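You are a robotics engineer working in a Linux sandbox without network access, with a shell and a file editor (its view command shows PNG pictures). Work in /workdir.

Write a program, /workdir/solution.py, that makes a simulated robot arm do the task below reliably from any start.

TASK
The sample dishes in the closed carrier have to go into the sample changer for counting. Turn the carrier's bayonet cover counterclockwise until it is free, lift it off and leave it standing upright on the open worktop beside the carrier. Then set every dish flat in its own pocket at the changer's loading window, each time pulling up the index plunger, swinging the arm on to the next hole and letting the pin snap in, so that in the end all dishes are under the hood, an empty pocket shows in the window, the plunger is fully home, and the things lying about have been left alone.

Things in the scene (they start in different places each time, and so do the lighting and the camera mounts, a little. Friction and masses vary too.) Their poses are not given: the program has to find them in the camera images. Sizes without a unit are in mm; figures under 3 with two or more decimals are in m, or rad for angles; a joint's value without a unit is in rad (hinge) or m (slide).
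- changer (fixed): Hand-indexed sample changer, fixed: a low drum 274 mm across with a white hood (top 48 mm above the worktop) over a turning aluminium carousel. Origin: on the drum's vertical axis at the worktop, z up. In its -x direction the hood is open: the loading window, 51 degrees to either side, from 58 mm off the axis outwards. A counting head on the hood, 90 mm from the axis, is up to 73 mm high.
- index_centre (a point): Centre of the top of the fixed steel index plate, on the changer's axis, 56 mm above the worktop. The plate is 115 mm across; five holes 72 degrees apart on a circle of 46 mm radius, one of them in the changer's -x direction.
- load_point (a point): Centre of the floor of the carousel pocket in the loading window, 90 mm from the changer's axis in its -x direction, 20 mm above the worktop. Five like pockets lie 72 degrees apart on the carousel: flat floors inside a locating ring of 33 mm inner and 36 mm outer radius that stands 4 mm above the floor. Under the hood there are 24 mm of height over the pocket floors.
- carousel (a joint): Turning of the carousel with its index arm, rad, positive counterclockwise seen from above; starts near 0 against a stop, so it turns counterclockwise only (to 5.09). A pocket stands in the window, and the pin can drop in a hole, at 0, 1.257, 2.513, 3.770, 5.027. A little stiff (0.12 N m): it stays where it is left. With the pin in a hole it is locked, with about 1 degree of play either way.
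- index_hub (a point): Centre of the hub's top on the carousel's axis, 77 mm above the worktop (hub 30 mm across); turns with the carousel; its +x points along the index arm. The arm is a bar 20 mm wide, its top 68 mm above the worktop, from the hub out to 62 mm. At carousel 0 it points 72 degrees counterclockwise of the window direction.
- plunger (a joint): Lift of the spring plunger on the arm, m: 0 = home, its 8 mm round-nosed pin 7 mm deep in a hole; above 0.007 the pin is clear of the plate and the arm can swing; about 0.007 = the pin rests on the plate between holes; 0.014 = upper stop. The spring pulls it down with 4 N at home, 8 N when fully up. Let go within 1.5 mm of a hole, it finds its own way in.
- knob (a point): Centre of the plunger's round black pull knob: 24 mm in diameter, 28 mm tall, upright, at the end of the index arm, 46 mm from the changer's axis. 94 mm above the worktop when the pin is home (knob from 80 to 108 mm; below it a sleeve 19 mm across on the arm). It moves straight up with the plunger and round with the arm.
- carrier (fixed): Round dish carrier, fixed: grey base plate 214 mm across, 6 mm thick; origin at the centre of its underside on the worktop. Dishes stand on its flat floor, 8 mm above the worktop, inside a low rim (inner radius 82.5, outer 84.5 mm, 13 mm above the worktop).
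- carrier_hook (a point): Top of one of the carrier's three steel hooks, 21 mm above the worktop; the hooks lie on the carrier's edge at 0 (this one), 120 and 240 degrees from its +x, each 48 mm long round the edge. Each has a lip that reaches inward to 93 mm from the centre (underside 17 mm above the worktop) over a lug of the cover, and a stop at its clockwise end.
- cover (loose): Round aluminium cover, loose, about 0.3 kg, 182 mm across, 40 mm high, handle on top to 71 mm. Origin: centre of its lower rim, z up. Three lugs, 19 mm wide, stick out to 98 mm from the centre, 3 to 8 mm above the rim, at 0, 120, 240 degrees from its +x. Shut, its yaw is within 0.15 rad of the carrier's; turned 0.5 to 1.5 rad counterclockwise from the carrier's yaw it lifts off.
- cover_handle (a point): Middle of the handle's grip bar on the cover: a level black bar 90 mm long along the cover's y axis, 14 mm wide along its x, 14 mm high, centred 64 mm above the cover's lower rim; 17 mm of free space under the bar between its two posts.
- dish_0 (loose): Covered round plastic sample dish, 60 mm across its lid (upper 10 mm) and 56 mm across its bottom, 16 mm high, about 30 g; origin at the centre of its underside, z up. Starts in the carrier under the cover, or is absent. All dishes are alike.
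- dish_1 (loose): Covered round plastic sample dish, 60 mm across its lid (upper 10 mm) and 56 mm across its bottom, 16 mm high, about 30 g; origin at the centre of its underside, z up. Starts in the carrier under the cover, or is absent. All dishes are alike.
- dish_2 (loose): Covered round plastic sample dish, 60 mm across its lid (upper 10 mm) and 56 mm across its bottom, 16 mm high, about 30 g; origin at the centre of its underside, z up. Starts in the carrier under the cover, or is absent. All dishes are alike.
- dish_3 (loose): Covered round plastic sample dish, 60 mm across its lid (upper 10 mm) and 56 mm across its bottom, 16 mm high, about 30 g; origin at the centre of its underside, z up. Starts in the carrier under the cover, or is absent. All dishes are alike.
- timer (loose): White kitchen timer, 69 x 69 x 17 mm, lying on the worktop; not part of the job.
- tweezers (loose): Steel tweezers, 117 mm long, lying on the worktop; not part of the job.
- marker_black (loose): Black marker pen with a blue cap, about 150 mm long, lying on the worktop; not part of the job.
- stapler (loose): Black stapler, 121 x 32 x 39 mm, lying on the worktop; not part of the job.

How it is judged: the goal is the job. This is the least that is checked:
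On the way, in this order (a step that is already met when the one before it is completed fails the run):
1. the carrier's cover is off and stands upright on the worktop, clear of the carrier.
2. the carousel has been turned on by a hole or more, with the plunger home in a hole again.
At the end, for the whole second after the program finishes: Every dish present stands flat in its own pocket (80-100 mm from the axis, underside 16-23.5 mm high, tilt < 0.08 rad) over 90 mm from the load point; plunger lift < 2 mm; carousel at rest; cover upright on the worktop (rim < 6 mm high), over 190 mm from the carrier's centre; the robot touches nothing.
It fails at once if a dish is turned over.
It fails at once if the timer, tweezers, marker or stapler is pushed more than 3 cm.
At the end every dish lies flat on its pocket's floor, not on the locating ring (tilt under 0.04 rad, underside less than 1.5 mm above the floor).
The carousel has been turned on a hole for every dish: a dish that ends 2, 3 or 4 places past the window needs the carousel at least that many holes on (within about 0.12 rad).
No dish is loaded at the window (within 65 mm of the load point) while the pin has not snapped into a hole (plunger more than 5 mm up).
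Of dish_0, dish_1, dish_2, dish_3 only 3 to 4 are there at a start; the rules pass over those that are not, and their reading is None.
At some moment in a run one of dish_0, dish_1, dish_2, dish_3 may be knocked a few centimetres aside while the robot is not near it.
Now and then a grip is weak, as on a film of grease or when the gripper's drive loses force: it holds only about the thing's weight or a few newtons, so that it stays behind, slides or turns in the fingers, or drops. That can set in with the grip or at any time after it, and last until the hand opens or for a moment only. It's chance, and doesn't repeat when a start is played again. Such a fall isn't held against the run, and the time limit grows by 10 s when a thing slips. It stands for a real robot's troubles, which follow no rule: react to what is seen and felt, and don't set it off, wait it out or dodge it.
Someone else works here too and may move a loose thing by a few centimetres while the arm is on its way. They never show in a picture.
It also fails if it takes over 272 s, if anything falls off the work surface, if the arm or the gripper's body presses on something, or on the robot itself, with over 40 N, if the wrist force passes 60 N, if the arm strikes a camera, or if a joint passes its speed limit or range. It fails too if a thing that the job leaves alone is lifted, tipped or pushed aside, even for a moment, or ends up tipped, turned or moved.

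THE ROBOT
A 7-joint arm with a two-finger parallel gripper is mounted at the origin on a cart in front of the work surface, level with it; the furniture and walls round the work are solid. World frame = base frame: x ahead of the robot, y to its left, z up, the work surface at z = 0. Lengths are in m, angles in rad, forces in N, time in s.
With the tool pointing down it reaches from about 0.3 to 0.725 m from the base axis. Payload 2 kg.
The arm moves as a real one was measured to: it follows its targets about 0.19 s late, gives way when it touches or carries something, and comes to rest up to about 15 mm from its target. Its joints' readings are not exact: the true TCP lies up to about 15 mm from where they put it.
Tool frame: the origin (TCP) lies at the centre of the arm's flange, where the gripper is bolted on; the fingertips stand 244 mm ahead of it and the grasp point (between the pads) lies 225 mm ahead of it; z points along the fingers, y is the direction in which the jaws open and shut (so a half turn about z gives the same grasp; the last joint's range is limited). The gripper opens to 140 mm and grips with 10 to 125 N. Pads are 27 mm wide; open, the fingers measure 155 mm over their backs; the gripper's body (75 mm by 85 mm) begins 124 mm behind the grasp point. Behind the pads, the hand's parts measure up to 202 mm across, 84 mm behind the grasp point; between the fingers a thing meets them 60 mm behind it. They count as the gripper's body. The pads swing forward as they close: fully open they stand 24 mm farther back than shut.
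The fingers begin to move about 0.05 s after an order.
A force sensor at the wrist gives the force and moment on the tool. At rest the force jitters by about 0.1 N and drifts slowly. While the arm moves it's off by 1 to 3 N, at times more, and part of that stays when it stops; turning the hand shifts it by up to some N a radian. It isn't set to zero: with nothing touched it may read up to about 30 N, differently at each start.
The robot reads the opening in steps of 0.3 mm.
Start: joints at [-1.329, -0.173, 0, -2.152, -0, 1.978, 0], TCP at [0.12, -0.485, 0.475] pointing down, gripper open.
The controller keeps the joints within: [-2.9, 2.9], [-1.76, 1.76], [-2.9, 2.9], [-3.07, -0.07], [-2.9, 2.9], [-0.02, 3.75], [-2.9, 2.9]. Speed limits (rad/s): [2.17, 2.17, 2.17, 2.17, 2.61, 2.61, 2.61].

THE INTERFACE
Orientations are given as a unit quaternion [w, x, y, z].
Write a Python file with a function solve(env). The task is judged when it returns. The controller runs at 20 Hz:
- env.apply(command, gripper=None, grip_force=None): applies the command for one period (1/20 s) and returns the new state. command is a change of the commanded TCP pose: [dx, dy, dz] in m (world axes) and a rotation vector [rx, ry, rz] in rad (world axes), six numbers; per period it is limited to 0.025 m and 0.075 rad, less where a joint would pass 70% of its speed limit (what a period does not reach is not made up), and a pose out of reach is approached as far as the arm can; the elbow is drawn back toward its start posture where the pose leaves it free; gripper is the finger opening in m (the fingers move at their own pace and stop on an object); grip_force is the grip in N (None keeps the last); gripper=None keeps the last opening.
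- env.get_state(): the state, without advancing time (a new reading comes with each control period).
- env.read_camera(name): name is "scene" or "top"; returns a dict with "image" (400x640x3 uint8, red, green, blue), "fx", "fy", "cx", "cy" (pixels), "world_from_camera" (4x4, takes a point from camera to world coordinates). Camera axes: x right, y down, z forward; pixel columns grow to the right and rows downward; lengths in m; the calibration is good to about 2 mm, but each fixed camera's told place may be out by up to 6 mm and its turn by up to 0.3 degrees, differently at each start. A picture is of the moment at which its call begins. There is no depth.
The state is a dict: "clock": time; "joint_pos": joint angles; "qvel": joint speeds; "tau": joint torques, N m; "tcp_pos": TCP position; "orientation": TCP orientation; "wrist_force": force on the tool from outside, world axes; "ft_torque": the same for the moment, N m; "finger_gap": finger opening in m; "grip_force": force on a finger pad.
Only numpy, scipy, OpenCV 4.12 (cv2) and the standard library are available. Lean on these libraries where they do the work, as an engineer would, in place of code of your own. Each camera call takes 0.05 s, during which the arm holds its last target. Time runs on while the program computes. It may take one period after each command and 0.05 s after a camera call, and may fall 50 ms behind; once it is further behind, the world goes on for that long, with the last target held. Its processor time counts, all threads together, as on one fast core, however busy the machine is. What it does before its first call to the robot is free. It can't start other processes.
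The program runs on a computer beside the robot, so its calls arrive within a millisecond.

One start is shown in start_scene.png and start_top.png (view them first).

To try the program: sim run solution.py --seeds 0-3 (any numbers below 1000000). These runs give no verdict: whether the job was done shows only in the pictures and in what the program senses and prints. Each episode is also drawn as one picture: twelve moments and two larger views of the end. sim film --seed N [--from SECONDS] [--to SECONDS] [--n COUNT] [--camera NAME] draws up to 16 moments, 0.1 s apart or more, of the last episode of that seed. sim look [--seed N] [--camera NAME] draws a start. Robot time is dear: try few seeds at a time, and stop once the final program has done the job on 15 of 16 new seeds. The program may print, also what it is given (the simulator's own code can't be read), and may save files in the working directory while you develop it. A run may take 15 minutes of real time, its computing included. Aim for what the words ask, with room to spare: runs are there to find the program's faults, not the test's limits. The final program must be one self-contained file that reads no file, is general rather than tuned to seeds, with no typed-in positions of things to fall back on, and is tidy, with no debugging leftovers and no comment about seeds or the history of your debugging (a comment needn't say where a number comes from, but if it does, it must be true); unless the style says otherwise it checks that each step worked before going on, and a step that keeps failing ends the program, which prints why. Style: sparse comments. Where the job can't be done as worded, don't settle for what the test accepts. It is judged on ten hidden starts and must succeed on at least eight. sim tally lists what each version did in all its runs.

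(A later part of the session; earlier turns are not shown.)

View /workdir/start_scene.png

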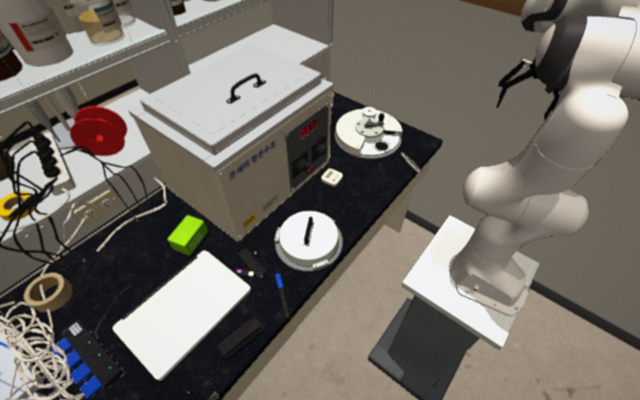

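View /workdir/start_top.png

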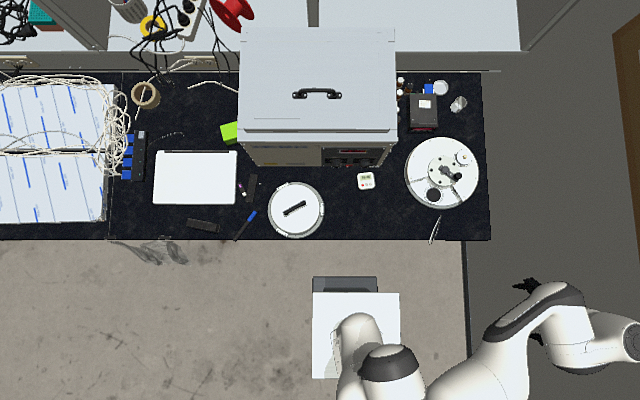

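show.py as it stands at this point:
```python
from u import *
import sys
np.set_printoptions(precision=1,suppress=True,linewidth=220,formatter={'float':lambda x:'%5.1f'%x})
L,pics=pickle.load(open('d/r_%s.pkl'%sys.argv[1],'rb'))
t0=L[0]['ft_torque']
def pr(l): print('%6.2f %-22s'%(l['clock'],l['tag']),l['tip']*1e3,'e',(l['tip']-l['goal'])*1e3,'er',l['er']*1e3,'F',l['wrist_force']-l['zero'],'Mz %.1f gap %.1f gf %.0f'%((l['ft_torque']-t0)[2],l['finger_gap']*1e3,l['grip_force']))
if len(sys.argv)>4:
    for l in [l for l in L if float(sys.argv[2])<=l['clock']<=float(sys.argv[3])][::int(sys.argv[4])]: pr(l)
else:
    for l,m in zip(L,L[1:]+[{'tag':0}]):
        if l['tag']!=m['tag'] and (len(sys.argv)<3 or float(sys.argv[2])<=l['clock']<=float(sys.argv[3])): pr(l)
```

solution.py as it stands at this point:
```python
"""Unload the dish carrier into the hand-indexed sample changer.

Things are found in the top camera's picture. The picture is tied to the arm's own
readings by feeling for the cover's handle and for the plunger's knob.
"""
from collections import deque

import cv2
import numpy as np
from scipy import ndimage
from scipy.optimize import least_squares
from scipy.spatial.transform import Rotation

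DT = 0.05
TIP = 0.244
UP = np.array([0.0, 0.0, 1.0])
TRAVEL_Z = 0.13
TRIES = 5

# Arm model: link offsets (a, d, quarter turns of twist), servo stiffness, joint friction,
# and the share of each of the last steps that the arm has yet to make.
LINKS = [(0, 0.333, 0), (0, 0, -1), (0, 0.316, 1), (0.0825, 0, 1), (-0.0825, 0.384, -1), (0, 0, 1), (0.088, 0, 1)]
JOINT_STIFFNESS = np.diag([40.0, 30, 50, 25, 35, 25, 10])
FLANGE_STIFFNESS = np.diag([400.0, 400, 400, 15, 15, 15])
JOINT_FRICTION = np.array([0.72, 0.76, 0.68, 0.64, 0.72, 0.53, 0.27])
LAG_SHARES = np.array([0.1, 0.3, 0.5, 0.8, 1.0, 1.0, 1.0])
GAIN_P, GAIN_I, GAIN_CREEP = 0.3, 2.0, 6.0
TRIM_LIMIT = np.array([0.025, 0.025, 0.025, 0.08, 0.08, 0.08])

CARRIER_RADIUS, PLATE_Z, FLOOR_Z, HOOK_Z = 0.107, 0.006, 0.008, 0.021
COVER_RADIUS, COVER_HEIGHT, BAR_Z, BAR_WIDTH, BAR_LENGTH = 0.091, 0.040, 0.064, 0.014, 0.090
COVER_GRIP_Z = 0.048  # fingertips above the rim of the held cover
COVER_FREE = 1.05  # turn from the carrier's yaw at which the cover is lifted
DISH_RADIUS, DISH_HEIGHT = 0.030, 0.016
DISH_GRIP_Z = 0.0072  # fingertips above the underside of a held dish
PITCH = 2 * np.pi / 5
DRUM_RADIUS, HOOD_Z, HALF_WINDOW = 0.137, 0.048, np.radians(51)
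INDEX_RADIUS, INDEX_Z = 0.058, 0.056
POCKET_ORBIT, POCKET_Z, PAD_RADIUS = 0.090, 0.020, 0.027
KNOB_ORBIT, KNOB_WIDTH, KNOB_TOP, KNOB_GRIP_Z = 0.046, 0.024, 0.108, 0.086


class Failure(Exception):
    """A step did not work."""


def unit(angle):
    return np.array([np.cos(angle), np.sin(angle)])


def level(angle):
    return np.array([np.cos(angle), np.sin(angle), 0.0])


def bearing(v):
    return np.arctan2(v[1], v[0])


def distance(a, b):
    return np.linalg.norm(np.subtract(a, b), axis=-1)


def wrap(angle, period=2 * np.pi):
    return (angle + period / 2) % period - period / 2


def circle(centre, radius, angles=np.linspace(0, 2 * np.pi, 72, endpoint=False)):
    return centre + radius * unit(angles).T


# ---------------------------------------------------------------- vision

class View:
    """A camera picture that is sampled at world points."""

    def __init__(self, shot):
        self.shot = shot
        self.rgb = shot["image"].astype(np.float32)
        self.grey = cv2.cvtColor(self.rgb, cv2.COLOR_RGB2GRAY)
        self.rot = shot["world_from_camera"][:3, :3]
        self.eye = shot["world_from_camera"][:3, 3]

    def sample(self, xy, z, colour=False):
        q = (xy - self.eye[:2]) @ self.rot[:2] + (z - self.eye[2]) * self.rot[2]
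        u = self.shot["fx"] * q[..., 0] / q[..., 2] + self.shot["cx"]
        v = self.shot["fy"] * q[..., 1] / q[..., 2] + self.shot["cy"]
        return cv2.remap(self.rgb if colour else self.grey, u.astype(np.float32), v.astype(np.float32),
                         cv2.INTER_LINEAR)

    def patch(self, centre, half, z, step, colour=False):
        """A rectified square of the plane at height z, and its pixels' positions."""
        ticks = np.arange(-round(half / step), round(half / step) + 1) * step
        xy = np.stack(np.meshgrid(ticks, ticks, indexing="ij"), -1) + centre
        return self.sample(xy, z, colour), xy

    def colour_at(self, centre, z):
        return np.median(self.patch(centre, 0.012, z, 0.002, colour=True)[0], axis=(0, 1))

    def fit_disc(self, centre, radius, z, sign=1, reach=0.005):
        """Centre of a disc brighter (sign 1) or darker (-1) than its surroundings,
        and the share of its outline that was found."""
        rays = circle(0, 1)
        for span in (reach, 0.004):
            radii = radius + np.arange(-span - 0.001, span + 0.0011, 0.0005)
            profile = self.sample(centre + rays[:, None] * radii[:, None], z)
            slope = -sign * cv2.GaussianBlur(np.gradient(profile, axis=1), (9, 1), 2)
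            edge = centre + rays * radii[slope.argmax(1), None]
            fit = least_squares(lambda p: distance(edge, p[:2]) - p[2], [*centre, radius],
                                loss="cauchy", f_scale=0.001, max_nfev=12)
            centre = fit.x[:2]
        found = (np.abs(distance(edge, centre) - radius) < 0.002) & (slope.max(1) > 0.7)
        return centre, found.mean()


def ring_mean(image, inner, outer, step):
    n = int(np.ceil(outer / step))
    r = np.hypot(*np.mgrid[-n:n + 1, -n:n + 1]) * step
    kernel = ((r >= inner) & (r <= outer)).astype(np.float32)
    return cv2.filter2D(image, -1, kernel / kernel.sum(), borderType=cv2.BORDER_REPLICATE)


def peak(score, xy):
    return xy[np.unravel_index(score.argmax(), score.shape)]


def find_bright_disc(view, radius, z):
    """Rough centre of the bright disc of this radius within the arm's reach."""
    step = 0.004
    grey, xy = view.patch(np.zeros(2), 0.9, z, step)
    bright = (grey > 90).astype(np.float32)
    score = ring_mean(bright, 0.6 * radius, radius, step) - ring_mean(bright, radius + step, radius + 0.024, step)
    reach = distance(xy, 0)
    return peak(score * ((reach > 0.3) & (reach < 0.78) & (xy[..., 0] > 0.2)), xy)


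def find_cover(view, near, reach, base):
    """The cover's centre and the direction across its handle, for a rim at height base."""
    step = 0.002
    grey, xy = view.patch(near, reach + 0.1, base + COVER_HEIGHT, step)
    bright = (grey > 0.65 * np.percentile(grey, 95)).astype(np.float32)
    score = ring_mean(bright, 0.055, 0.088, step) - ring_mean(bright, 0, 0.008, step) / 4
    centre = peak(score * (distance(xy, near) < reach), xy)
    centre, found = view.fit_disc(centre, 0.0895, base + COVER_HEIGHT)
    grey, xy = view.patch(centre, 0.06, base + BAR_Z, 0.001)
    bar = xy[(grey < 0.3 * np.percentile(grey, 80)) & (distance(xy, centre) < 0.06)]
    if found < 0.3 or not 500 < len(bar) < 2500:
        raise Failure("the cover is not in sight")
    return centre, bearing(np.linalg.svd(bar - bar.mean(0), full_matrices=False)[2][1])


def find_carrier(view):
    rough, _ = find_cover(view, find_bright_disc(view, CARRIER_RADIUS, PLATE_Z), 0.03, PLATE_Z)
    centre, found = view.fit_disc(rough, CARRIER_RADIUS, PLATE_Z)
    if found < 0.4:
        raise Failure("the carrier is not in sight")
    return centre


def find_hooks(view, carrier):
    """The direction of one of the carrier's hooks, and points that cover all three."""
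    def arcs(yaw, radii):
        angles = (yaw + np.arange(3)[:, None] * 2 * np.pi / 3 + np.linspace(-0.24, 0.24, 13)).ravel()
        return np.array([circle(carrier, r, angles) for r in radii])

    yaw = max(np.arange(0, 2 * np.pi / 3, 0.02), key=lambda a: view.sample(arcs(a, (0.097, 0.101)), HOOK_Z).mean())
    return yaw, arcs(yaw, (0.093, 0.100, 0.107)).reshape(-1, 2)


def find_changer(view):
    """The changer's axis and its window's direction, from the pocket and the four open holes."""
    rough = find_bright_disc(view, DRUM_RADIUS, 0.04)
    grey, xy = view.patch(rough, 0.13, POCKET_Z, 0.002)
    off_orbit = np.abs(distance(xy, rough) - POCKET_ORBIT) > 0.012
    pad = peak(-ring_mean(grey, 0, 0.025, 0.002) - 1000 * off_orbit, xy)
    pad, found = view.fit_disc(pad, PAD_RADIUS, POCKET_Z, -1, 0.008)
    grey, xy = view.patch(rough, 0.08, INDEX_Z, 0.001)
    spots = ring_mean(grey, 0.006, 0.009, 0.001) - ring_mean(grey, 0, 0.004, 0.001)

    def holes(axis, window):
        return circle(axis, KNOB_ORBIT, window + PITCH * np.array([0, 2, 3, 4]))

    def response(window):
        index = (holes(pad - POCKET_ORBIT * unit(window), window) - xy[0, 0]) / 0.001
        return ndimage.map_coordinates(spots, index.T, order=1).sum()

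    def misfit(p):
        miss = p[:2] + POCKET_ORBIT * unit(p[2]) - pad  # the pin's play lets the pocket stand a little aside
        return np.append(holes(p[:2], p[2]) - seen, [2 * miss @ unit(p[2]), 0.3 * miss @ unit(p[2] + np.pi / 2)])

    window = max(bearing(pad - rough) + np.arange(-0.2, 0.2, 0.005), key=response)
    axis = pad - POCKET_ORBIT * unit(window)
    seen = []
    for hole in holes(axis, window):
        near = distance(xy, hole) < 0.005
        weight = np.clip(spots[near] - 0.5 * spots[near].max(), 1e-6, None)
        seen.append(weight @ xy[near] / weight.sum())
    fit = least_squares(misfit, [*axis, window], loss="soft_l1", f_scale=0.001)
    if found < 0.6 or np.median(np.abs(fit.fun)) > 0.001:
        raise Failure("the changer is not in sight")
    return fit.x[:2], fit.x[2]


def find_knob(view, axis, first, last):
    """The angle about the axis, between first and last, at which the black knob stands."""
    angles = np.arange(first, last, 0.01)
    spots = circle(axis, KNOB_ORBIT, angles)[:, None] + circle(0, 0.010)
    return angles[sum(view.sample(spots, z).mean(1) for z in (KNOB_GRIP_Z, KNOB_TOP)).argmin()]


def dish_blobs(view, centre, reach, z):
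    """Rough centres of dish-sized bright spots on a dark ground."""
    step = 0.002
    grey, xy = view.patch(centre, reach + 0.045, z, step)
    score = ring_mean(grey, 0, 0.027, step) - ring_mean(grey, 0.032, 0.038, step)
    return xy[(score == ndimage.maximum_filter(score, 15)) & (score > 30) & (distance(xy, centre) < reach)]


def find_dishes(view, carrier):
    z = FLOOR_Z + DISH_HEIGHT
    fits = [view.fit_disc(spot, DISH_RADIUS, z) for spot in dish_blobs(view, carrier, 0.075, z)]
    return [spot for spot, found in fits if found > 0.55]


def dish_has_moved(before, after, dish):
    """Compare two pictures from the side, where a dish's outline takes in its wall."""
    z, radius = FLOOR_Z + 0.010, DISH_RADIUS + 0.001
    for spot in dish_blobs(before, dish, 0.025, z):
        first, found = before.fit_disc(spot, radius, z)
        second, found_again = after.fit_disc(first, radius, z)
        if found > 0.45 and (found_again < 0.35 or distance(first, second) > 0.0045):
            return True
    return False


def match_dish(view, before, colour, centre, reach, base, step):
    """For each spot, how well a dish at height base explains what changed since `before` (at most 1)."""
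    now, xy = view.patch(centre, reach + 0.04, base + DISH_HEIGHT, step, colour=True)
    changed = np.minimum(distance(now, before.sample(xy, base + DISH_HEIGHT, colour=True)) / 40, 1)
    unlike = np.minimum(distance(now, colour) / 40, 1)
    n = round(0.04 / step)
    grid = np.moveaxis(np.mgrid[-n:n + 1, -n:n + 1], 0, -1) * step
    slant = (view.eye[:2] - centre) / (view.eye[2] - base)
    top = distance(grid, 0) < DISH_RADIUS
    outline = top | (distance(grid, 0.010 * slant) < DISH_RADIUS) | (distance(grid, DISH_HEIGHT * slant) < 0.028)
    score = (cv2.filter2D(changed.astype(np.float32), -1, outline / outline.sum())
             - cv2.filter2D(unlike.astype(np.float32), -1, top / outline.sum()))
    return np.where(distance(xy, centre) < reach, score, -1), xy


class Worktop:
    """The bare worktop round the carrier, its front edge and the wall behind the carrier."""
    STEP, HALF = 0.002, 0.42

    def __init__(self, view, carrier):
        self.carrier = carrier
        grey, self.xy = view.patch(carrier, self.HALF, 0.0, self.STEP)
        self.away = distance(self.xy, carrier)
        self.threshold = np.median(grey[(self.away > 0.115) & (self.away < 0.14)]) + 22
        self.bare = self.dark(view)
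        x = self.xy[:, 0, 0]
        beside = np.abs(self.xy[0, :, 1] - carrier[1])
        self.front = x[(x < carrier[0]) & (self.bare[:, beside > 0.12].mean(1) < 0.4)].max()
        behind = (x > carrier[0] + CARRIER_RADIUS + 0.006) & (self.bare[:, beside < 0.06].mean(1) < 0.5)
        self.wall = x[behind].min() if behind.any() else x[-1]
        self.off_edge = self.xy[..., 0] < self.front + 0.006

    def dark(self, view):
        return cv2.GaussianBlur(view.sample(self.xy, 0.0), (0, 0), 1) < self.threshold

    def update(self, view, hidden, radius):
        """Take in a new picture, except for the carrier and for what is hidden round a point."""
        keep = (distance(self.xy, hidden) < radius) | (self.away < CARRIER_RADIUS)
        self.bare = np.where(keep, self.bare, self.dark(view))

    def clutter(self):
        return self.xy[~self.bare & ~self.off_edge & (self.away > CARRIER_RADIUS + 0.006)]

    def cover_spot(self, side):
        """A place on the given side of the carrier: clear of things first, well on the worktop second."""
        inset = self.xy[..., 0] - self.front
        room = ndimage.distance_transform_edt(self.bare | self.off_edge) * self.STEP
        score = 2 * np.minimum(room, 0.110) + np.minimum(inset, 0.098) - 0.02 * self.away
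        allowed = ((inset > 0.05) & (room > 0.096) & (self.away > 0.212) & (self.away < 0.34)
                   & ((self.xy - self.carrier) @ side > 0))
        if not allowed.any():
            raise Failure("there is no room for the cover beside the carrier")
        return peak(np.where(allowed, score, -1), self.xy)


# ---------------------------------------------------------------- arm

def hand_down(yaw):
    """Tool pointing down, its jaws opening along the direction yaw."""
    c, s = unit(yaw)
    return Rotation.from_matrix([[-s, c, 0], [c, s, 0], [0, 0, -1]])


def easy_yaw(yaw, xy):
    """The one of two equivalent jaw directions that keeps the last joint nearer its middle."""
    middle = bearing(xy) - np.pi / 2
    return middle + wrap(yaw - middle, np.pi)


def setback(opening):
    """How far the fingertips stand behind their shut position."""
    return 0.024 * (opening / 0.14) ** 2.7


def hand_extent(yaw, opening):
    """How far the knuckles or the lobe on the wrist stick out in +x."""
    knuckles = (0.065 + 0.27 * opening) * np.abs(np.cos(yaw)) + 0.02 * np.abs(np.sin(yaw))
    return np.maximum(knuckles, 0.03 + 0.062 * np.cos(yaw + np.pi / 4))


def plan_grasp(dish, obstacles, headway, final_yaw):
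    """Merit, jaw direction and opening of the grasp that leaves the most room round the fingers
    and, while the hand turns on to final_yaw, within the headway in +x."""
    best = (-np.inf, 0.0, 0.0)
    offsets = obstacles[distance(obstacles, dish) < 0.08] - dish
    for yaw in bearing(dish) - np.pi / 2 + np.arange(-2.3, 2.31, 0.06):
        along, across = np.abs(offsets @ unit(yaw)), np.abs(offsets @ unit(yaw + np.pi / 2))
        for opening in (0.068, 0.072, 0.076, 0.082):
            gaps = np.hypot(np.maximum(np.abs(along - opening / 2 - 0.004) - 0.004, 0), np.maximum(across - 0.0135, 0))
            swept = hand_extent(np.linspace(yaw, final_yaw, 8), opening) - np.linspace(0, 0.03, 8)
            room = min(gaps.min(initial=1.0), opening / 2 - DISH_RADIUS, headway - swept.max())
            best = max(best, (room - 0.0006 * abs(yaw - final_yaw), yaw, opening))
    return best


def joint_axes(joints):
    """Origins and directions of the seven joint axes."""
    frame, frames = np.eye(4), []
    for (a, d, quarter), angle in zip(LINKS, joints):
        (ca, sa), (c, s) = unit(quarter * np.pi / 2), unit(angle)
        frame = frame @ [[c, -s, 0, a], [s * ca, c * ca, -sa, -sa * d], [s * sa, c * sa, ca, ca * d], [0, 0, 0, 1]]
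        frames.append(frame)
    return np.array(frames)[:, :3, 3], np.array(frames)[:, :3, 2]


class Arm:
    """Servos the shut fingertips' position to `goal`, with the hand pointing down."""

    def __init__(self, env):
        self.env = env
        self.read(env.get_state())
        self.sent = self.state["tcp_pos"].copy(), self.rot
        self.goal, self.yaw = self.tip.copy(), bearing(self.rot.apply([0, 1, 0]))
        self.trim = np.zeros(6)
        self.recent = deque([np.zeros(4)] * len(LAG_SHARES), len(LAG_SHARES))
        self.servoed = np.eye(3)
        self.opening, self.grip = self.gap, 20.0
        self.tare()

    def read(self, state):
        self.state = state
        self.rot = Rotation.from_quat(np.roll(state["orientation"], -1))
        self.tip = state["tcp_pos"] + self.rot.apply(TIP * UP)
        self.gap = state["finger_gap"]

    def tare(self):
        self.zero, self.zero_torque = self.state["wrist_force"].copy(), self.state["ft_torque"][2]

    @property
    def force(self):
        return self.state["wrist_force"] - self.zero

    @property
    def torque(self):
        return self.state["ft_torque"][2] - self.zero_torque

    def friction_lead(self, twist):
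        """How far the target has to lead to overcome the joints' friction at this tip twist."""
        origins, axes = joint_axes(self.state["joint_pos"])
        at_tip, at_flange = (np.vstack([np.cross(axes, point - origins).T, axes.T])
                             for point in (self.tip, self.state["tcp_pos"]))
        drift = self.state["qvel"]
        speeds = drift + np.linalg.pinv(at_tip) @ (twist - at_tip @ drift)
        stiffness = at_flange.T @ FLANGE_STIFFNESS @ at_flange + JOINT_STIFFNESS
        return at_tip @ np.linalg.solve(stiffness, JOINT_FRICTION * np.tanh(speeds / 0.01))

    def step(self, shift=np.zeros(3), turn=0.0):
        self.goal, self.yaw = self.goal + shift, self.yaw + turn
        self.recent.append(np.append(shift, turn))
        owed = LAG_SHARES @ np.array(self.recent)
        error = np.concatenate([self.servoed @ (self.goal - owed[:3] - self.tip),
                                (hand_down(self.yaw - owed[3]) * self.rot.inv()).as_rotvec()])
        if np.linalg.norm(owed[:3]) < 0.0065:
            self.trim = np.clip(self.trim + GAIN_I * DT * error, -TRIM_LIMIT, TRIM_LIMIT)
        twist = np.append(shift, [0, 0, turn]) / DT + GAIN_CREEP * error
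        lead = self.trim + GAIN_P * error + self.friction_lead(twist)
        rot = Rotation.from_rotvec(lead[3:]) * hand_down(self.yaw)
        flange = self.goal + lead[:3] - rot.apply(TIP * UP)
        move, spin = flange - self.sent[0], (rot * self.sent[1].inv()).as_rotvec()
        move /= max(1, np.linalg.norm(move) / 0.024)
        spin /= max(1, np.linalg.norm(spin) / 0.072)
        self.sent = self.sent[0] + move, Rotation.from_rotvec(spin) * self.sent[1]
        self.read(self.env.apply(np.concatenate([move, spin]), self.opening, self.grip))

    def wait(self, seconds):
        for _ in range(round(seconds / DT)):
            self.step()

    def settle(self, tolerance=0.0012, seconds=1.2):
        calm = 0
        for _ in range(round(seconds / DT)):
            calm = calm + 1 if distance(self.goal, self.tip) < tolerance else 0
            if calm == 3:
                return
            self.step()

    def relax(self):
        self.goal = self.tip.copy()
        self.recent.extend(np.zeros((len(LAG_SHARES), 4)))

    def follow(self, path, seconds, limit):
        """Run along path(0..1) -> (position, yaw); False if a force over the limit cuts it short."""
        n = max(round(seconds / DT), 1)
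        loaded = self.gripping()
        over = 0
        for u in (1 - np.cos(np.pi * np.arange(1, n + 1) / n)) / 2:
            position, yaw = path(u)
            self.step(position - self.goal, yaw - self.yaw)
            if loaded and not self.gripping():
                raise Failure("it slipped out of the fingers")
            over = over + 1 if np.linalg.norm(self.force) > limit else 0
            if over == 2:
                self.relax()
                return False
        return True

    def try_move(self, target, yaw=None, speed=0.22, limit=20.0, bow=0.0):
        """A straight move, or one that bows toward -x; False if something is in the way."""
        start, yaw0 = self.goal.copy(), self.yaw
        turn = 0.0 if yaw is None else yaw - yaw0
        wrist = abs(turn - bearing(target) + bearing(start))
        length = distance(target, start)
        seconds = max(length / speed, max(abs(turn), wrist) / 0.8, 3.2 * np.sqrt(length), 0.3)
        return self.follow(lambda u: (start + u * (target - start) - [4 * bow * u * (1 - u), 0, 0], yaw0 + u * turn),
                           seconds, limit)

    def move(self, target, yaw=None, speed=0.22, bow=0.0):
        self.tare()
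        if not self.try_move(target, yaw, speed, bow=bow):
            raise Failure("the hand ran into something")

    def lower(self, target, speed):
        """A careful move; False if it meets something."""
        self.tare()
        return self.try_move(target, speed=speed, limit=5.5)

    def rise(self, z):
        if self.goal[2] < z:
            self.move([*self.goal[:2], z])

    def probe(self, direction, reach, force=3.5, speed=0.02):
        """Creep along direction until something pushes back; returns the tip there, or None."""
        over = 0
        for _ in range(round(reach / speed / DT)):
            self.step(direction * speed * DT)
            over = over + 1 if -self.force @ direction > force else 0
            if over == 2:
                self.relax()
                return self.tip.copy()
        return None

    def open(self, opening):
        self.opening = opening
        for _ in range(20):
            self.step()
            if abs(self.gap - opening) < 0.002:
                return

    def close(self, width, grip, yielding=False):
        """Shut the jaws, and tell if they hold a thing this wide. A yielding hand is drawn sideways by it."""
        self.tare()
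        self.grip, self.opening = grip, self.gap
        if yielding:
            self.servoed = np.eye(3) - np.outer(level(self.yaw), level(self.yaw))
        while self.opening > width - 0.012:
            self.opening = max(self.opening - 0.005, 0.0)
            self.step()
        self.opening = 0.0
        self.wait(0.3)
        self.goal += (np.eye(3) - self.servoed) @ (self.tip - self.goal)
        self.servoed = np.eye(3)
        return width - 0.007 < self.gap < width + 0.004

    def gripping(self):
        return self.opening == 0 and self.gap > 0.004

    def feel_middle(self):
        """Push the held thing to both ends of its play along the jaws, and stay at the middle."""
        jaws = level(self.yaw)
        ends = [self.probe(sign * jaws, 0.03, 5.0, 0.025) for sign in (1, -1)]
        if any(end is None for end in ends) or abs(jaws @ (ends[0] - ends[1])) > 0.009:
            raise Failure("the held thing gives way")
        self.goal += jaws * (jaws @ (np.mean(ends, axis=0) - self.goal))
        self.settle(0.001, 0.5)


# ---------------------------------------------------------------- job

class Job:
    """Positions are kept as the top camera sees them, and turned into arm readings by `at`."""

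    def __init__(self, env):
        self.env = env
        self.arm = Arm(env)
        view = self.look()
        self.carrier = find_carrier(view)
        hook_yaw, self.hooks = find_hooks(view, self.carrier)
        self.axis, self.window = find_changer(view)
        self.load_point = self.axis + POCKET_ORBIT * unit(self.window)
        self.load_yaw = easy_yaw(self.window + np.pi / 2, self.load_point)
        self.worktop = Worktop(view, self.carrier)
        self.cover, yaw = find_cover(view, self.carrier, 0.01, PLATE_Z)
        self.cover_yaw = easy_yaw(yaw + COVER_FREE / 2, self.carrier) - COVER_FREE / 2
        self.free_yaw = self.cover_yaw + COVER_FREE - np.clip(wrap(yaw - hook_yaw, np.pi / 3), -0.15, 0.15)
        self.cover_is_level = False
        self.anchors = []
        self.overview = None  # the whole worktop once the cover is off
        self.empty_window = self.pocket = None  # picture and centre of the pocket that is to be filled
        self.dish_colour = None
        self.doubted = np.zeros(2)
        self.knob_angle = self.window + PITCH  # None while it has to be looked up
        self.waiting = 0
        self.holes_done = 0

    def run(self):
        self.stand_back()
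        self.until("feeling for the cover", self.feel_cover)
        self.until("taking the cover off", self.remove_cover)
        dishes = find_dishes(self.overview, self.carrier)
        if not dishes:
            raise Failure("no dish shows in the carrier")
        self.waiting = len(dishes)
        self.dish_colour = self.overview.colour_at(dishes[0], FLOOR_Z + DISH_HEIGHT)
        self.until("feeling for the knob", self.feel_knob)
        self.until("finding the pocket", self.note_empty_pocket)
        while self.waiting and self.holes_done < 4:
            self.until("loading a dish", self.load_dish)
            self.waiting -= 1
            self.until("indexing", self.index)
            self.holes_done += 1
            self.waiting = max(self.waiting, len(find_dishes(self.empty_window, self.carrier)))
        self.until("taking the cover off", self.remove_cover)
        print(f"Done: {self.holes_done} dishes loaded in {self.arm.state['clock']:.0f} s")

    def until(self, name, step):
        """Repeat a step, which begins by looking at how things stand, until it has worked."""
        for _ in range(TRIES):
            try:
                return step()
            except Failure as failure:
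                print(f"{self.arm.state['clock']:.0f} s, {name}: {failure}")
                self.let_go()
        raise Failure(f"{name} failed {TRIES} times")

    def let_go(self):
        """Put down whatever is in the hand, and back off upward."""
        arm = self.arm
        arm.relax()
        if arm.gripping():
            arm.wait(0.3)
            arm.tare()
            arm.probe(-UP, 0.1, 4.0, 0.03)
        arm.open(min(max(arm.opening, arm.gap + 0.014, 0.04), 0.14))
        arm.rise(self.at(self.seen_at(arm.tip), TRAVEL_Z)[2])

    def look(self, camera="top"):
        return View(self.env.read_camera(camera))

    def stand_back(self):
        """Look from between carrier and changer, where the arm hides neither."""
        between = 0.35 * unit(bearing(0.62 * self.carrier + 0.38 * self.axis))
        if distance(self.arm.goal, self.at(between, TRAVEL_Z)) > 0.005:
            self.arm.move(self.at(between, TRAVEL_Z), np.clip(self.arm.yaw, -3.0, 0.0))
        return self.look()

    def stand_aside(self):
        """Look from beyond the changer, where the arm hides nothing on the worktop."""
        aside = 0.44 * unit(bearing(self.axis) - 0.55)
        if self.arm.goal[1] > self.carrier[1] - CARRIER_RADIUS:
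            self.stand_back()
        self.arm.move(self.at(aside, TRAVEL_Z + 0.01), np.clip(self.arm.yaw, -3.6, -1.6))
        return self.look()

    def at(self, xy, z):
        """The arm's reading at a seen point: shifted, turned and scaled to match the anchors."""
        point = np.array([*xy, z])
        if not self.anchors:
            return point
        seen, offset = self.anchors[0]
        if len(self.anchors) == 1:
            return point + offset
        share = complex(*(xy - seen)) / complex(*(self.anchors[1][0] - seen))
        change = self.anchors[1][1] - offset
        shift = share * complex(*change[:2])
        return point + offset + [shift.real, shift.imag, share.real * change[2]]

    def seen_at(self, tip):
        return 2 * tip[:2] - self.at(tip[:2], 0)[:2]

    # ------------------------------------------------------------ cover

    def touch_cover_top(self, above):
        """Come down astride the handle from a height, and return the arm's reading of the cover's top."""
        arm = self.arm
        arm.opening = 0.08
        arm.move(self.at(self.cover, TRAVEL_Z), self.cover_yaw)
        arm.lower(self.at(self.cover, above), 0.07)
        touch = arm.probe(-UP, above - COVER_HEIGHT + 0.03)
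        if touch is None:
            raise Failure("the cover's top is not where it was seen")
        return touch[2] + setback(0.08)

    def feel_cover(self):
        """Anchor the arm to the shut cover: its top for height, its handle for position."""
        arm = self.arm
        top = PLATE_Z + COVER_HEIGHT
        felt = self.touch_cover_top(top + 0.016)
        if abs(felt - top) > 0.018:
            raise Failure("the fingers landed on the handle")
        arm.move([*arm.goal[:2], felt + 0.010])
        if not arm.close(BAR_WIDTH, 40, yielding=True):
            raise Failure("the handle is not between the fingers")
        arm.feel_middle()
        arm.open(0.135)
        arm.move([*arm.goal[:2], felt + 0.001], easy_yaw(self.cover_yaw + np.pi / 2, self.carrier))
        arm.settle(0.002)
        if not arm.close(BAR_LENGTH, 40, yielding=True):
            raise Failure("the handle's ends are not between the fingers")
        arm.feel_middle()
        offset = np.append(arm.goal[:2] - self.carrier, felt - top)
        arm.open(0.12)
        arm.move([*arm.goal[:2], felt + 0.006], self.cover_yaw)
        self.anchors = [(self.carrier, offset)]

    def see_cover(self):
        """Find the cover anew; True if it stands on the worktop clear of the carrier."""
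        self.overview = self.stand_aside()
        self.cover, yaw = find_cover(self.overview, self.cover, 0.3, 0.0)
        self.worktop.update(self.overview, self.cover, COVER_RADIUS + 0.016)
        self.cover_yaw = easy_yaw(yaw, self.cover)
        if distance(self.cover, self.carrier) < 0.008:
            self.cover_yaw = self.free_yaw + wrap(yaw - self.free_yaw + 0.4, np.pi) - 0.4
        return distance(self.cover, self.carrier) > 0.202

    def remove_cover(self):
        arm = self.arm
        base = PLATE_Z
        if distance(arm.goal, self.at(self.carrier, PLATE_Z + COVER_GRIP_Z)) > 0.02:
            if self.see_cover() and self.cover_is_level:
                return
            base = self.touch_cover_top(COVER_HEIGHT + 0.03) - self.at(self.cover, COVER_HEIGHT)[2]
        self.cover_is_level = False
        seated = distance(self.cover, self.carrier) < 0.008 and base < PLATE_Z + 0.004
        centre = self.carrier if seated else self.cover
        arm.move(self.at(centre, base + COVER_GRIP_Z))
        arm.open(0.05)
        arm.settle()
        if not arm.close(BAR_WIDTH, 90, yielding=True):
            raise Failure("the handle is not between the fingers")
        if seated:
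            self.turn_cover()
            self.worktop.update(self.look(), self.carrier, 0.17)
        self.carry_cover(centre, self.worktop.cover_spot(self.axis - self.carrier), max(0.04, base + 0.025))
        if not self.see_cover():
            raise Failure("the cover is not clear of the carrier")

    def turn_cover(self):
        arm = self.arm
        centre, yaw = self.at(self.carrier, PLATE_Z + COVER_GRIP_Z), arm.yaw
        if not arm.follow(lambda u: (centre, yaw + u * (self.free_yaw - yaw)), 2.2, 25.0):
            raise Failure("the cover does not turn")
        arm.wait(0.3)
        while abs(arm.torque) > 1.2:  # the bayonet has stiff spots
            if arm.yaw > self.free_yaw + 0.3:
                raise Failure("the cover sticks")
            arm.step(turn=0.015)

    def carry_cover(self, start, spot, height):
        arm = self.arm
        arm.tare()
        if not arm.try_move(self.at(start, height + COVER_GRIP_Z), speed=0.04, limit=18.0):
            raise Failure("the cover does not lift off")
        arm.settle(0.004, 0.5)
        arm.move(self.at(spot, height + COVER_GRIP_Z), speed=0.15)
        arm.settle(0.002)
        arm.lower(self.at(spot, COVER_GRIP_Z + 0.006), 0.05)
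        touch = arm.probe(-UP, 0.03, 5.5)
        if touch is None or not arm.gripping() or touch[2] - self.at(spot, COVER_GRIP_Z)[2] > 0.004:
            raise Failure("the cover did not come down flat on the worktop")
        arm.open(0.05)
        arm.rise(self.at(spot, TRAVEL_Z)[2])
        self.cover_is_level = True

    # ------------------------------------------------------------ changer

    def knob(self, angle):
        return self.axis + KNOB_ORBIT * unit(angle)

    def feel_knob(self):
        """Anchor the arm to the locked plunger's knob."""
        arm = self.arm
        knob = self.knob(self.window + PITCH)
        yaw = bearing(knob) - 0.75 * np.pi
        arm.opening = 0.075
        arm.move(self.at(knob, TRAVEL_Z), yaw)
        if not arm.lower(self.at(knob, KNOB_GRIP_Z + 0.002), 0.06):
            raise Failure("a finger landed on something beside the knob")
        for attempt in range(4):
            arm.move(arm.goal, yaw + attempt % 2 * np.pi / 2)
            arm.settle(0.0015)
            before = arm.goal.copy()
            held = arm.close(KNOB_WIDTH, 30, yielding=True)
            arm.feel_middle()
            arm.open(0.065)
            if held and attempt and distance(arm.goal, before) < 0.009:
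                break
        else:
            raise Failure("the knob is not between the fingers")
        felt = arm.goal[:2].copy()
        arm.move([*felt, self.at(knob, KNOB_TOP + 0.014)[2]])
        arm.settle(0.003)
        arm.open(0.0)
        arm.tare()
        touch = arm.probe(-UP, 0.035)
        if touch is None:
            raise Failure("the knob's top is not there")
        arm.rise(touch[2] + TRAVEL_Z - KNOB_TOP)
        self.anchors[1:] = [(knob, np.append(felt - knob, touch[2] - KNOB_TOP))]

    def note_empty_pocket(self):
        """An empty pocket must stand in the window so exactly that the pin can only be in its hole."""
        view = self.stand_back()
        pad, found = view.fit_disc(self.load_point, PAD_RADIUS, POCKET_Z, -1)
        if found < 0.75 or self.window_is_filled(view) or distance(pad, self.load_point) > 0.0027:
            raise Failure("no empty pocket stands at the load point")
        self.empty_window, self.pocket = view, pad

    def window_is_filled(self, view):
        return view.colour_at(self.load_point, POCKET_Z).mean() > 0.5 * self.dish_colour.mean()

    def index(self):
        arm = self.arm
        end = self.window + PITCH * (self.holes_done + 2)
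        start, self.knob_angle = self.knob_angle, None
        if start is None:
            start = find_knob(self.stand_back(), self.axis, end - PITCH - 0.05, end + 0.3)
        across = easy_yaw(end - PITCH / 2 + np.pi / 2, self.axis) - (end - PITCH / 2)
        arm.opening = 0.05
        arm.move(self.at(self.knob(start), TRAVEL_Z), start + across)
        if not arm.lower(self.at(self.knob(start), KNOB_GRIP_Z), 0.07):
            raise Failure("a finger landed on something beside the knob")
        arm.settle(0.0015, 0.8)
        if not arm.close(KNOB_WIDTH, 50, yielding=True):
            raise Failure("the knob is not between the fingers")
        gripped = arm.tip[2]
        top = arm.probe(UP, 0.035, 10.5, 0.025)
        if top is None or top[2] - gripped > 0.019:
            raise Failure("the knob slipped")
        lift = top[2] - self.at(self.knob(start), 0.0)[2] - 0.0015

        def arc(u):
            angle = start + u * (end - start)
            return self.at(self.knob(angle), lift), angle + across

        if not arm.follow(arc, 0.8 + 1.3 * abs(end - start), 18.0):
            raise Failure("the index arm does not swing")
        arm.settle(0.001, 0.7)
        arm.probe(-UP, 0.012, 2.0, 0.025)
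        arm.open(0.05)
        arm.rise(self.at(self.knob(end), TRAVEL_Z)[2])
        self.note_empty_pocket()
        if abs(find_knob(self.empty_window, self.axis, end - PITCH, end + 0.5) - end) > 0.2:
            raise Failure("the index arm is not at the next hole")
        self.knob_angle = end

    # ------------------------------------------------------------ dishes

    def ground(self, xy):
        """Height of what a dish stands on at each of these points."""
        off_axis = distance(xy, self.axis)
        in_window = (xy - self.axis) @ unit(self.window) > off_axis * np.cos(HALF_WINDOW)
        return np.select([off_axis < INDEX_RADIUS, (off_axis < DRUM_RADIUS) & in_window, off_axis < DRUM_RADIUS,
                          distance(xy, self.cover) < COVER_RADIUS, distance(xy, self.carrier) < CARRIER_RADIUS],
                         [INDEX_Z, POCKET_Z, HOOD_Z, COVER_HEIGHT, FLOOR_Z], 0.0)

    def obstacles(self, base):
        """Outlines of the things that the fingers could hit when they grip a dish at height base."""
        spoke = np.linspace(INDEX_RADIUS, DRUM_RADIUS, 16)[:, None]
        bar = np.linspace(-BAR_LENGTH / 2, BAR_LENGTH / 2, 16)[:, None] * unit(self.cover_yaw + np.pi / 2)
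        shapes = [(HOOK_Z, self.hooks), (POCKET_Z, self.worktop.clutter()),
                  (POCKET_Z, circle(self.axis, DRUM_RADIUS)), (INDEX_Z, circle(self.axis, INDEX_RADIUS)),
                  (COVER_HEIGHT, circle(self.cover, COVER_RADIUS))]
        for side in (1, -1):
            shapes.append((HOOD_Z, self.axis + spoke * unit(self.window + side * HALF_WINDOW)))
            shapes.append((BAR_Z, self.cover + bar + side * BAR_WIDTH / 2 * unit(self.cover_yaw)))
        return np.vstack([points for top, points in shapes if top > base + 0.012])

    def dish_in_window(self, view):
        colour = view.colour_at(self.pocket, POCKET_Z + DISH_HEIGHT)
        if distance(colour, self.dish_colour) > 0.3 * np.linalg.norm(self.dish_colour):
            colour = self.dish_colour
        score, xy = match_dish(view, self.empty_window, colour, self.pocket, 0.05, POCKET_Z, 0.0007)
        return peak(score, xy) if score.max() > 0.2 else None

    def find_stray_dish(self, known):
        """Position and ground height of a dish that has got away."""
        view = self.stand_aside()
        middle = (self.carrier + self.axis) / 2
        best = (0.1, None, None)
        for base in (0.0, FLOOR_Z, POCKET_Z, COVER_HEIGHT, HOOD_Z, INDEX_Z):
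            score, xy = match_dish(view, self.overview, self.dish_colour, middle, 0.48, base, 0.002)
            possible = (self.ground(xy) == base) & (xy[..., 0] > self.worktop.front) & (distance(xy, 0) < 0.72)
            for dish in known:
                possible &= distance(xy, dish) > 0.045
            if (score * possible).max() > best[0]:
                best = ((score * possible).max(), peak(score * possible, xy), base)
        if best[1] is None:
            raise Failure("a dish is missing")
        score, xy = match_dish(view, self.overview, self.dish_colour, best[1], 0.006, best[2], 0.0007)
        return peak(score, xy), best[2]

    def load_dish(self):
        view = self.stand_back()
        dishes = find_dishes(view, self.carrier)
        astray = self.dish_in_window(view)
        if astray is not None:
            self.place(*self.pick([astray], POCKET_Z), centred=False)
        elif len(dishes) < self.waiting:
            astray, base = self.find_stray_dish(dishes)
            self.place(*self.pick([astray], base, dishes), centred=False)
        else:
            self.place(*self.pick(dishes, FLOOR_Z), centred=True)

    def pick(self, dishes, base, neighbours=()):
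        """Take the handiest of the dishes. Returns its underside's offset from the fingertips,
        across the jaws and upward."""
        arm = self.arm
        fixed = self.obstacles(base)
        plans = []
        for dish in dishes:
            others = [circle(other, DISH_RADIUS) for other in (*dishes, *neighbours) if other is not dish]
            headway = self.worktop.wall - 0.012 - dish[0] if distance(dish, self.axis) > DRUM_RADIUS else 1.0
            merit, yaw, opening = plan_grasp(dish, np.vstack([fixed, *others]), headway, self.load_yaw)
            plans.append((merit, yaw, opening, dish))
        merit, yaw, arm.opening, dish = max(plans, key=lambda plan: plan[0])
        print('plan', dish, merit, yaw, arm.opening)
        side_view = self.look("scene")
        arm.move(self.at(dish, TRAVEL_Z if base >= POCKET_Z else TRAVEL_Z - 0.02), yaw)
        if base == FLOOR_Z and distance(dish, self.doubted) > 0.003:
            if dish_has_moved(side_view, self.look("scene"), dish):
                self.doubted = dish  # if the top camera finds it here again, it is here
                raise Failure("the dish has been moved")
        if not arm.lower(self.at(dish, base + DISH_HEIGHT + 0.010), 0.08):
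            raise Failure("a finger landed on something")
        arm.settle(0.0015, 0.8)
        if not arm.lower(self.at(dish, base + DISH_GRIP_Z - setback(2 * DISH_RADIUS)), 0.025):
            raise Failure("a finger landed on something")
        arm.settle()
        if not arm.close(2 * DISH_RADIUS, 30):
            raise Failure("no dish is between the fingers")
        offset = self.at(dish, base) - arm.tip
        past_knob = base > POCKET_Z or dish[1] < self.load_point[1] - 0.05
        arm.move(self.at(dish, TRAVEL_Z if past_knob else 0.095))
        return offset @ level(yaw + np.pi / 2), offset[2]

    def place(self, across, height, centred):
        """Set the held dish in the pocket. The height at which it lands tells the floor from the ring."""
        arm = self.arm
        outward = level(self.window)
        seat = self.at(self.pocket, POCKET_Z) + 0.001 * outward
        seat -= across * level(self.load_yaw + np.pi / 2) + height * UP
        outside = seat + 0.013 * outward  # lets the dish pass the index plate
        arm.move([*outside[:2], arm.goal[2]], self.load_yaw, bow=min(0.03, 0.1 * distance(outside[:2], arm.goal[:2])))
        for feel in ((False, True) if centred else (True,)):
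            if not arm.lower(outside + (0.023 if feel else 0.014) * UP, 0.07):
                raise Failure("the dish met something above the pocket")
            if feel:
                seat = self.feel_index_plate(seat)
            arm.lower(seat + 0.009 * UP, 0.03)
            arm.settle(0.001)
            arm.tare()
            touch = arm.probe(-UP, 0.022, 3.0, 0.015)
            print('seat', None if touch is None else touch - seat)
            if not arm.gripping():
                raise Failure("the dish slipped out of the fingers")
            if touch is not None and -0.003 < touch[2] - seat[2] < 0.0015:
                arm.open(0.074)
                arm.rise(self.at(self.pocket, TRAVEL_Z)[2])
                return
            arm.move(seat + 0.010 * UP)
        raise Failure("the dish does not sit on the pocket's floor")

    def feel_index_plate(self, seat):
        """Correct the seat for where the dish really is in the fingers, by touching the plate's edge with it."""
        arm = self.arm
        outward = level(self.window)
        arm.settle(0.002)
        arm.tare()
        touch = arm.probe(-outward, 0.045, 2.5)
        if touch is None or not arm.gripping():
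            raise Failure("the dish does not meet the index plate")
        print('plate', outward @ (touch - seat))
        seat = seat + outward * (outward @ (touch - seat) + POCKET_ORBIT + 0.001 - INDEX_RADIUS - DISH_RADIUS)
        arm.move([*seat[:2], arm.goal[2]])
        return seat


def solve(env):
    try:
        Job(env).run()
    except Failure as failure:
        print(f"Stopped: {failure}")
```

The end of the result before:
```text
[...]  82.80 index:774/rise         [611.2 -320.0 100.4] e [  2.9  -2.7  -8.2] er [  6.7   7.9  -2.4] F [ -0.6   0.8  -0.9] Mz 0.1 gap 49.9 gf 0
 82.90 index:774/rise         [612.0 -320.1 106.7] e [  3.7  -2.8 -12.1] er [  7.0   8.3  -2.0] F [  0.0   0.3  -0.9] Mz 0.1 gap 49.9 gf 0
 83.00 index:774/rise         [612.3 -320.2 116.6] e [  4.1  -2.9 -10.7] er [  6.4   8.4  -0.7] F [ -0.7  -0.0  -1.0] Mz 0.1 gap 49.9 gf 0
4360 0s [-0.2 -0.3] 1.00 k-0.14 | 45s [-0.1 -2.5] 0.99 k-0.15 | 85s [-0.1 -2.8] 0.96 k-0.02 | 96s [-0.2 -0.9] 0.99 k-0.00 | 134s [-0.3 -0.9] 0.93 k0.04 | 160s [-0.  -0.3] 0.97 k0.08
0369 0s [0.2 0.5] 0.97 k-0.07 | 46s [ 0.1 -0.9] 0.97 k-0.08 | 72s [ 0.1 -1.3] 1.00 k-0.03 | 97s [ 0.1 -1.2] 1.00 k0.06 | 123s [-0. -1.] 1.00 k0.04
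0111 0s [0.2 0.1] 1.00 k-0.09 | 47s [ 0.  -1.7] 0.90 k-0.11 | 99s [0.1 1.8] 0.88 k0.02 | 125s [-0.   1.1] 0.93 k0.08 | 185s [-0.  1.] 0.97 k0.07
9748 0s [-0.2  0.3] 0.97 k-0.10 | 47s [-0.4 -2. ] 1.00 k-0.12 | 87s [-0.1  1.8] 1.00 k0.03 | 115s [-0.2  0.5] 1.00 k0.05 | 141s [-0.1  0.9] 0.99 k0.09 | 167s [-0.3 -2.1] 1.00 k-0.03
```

```bash
cd /workdir; python3 show.py 4360 95.7 97.4 3; python3 - <<'E'
s=open('solution.py').read()
def rep(a,b):
    global s
    assert s.count(a)==1,a
    s=s.replace(a,b)
rep("""        while abs(arm.torque) > 1.2:  # the bayonet has stiff spots
            if arm.yaw > self.free_yaw + 0.3:
                raise Failure("the cover sticks")
            arm.step(turn=0.015)""","""        while abs(arm.torque) > 1.2 and arm.yaw < self.free_yaw + 0.28:  # the bayonet has stiff spots
            arm.step(turn=0.015)""")
rep("""    def open(self, opening):
        self.opening = opening
        for _ in range(20):
            self.step()
            if abs(self.gap - opening) < 0.002:
                return
""","""    def open(self, opening):
        self.opening = opening
        for _ in range(20):
            self.step()
            if abs(self.gap - opening) < 0.002:
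                break
        if self.unloaded_trim is not None:
            self.trim, self.unloaded_trim = self.unloaded_trim, None
""")
rep("        self.grip, self.opening = grip, self.gap\n","        self.grip, self.opening, self.unloaded_trim = grip, self.gap, self.trim\n")
rep("        self.trim = np.zeros(6)\n","        self.trim, self.unloaded_trim = np.zeros(6), None\n")
a=s.index("    def index(self)"); b=s.index("    # ------------------------------------------------------------ dishes")
s=s[:a]+'''    def index(self):
        end = self.window + PITCH * (self.holes_done + 2)
        start, self.knob_angle = self.knob_angle, None
        if start is None:
            start = find_knob(self.stand_back(), self.axis, end - PITCH, end + 0.3)
        self.grip_knob(start, easy_yaw(end - PITCH / 2 + np.pi / 2, self.axis) + start - (end - PITCH / 2))
        self.swing_to(end)
        self.note_empty_pocket()
        if abs(find_knob(self.empty_window, self.axis, end - PITCH, end + PITCH) - end) > 0.35:
            raise Failure("the index arm is not at the next hole")
        self.knob_angle = end

    def grip_knob(self, angle, yaw):
        arm = self.arm
        arm.opening = 0.056
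        arm.move(self.at(self.knob(angle), TRAVEL_Z), yaw)
        if not arm.lower(self.at(self.knob(angle), KNOB_GRIP_Z), 0.07):
            raise Failure("a finger landed on something beside the knob")
        arm.settle(0.0015, 0.8)
        if not arm.close(KNOB_WIDTH, 50, yielding=True):
            raise Failure("the knob is not between the fingers")

    def swing_to(self, end):
        """Pull the plunger to its upper stop, swing the arm, feel the pin enter the hole and let it snap home."""
        arm = self.arm
        gripped, yaw = arm.tip[2], arm.yaw
        top = arm.probe(UP, 0.04, 10.5, 0.02)
        if top is None or top[2] - gripped > PLUNGER_STROKE + 0.005:
            raise Failure("the knob slipped")
        turn = wrap(end - bearing(self.seen_at(top) - self.axis))

        def arc(u):
            return np.append(self.at(self.knob(end - (1 - u) * turn), 0)[:2], top[2] - 0.0015), yaw + u * turn

        if not arm.follow(arc, 0.8 + 1.3 * abs(turn), 20.0):
            raise Failure("the index arm does not swing")
        arm.settle(0.001, 0.6)
        while arm.tip[2] > top[2] - PLUNGER_STROKE + 0.0045:
            if arm.force[2] > 3.0 or arm.goal[2] < top[2] - 0.035:
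                raise Failure("the pin rests on the plate")
            arm.step(-0.02 * DT * UP)
        if arm.force[2] > -1.5:
            raise Failure("the spring does not draw the pin in")
        arm.relax()
        arm.open(0.056)
        arm.rise(self.at(self.knob(end), TRAVEL_Z)[2])

'''+s[b:]
rep('''        """An empty pocket must stand in the window so exactly that the pin can only be in its hole."""
''','')
rep("distance(pad, self.load_point) > 0.0027","distance(pad, self.load_point) > 0.004")
rep("KNOB_GRIP_Z = 0.046, 0.024, 0.108, 0.086\n","KNOB_GRIP_Z = 0.046, 0.024, 0.108, 0.086\nPLUNGER_STROKE = 0.014\n")
rep("POCKET_ORBIT + 0.001 - INDEX_RADIUS - DISH_RADIUS)","PLATE_STANDOFF)")
rep("PLUNGER_STROKE = 0.014\n","PLUNGER_STROKE = 0.014\nPLATE_STANDOFF = 0.0085  # a dish that touches the index plate is this far inward of its seat\n")
open('solution.py','w').write(s)
E
cat > exp.py <<'E'

_step=Arm.step; _done=set()
import sys as _s
def step(self,shift=np.zeros(3),turn=0.0):
    f=_s._getframe(1);names=[];job=None
    while f:
        names.append(f.f_code.co_name)
        if isinstance(f.f_locals.get('self'),Job): job=f.f_locals['self']
        f=f.f_back
    for i,(fn,cond) in enumerate(FAULTS):
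        if i not in _done and fn in names and self.gripping() and cond(self,job,self.seen_at if 0 else job.seen_at(self.tip)):
            _done.add(i);print('FAULT',i,fn,round(self.state['clock'],1),self.tip);self._drop=5;self._w=self.gap+0.012
    if getattr(self,'_drop',0):
        self._drop-=1;ap=self.env.apply
        self.env.apply=lambda c,g,gf:ap(c,self._w,gf)
        _step(self,shift,turn);del self.env.apply
    else: _step(self,shift,turn)
Arm.step=step
E
mk(){ cat solution.py exp.py > $1; echo "FAULTS=$2" >> $1; cat harness.py >> $1; }
mk x1.py "[('carry_cover',lambda a,j,p:distance(p,j.carrier)>.07),('swing_to',lambda a,j,p:distance(p,j.knob(j.window+PITCH))>.025),('place',lambda a,j,p:j.holes_done==1 and p[1]<j.cover[1]+.06)]"
mk x2.py "[('turn_cover',lambda a,j,p:a.yaw>j.free_yaw-.7),('place',lambda a,j,p:j.holes_done==0 and p[1]<j.pocket[1]+.06),('place',lambda a,j,p:j.holes_done==2 and distance(p,j.carrier)>.085)]"
sim run x1.py --seeds 6; sim run x2.py --seeds 7
```

```text
 95.70 stand_back:577/move    [366.3   9.3 138.0] e [ 11.3  -6.9   5.8] er [  3.4  10.9 -11.7] F [  0.2   1.1  -0.4] Mz 0.1 gap 49.9 gf 0
 96.00 pick:852/move          [359.8  12.9 138.3] e [  3.7  -8.6   6.6] er [  6.6  18.1  19.5] F [  0.6  -0.9   0.6] Mz 0.0 gap 72.4 gf 0
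 96.15 pick:852/move          [359.6  18.6 137.4] e [  0.4 -17.6   7.2] er [  4.8  15.0  87.5] F [  0.7  -1.8  -0.3] Mz 0.1 gap 81.8 gf 0
 96.30 pick:852/move          [360.2  33.6 136.6] e [ -4.1 -25.6   8.8] er [  2.4  11.0 151.3] F [ -0.5  -0.3  -0.4] Mz 0.1 gap 81.8 gf 0
 96.45 pick:852/move          [361.7  55.1 136.0] e [ -8.9 -32.9  11.2] er [ -0.6   5.4 201.2] F [ -0.1  -2.5  -1.0] Mz 0.2 gap 81.8 gf 0
 96.60 pick:852/move          [366.6  80.1 134.9] e [-10.8 -39.4  13.3] er [  1.2   5.8 229.2] F [ -0.9   0.4  -1.1] Mz 0.3 gap 81.8 gf 0
 96.75 pick:852/move          [373.3 110.2 132.2] e [-10.8 -40.2  13.8] er [  2.1   8.6 232.3] F [ -0.6  -0.8  -0.7] Mz 0.4 gap 81.8 gf 0
 96.90 pick:852/move          [379.4 142.0 128.9] e [-10.5 -35.6  13.3] er [  1.7   7.9 210.5] F [  1.5  -1.6   0.6] Mz 0.6 gap 81.8 gf 0
 97.05 pick:852/move          [385.1 170.5 125.7] e [ -9.2 -27.5  12.2] er [  0.2   5.2 167.0] F [  0.6  -0.3  -1.2] Mz 0.7 gap 81.8 gf 0
 97.20 pick:852/move          [390.4 192.2 122.7] e [ -6.5 -17.6  10.4] er [ -1.6   1.3 106.6] F [  1.1  -0.2   1.4] Mz 0.8 gap 81.8 gf 0
 97.40 pick:857/lower         [394.8 209.1 119.4] e [ -2.6  -3.0   7.9] er [ -0.2  -2.7  21.7] F [ -1.3  -1.5  -1.8] Mz 0.9 gap 81.8 gf 0
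seed 6: ran (135.78 s, 2.48 s of it while the program computed)
  peaks (forces smoothed over 0.04 s; joint_speed as a share of its limit): {'wrist_N': 20.64, 'joint_speed': 0.7}; upsets: ['dish_0 knocked at 24.8 s']
  printed:
    FAULT 0 carry_cover 24.5 [0.4648 0.1429 0.0871]
    25 s, taking the cover off: it slipped out of the fingers
    39 s, taking the cover off: the cover did not come down flat on the worktop
    plan [0.4932 0.1742] 0.010994839817715932 -2.091262634549798 0.082
    seat [ 0.0005 -0.0002  0.0003]
    FAULT 1 swing_to 91.3 [ 0.5681 -0.3533  0.101 ]
    93 s, indexing: the pin rests on the plate
    plan [0.5044 0.2655] 0.010990106265346645 -2.0661727729874193 0.082
    FAULT 2 place 113.9 [0.4792 0.0544 0.0949]
    115 s, loading a dish: it slipped out of the fingers
    119 s, loading a dish: a dish is missing
    124 s, loading a dish: a dish is missing
    129 s, loading a dish: a dish is missing
    133 s, loading a dish: a dish is missing
    Stopped: loading a dish failed 5 times
    log 4314
seed 6 drawn, picture: /workdir/pics/film_22_6.png
1 run
seed 7: ran (149.56 s, 3.31 s of it while the program computed)
  peaks (forces smoothed over 0.04 s; joint_speed as a share of its limit): {'wrist_N': 17.3, 'joint_speed': 0.66}; upsets: ['dish_1 knocked at 30.2 s']
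  printed:
    FAULT 0 turn_cover 19.1 [0.4571 0.2398 0.0559]
    plan [0.3969 0.2357] 0.010734185874208962 -1.774881709017957 0.082
    FAULT 1 place 51.0 [ 0.4739 -0.1495  0.0992]
    52 s, loading a dish: it slipped out of the fingers
    plan [ 0.4539 -0.1215] 0.010996697827428296 -2.212401631050178 0.082
    plate -0.006015980532451765
    seat [ 0.0013 -0.0004  0.0002]
    plan [0.4592 0.2932] 0.010997199184098517 -2.2225732785054992 0.082
    seat [ 0.0012 -0.0004 -0.0001]
    plan [0.5014 0.2334] 0.010614351953682799 -1.5751585081410158 0.082
    FAULT 2 place 112.9 [0.495  0.1566 0.0931]
    114 s, loading a dish: it slipped out of the fingers
    plan [0.5559 0.1605] 0.00196179471936541 -1.9697545120100612 0.082
    122 s, loading a dish: a finger landed on something
    plan [0.5559 0.1605] 0.00196179471936541 -1.9697545120100612 0.082
    130 s, loading a dish: a finger landed on something
    plan [0.5559 0.1605] 0.00196179471936541 -1.9697545120100612 0.082
    139 s, loading a dish: a finger landed on something
    plan [0.5559 0.1605] 0.00196179471936541 -1.9697545120100612 0.082
    147 s, loading a dish: a finger landed on something
    Stopped: loading a dish failed 5 times
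    log 9720
seed 7 drawn, picture: /workdir/pics/film_23_7.png
1 run
```

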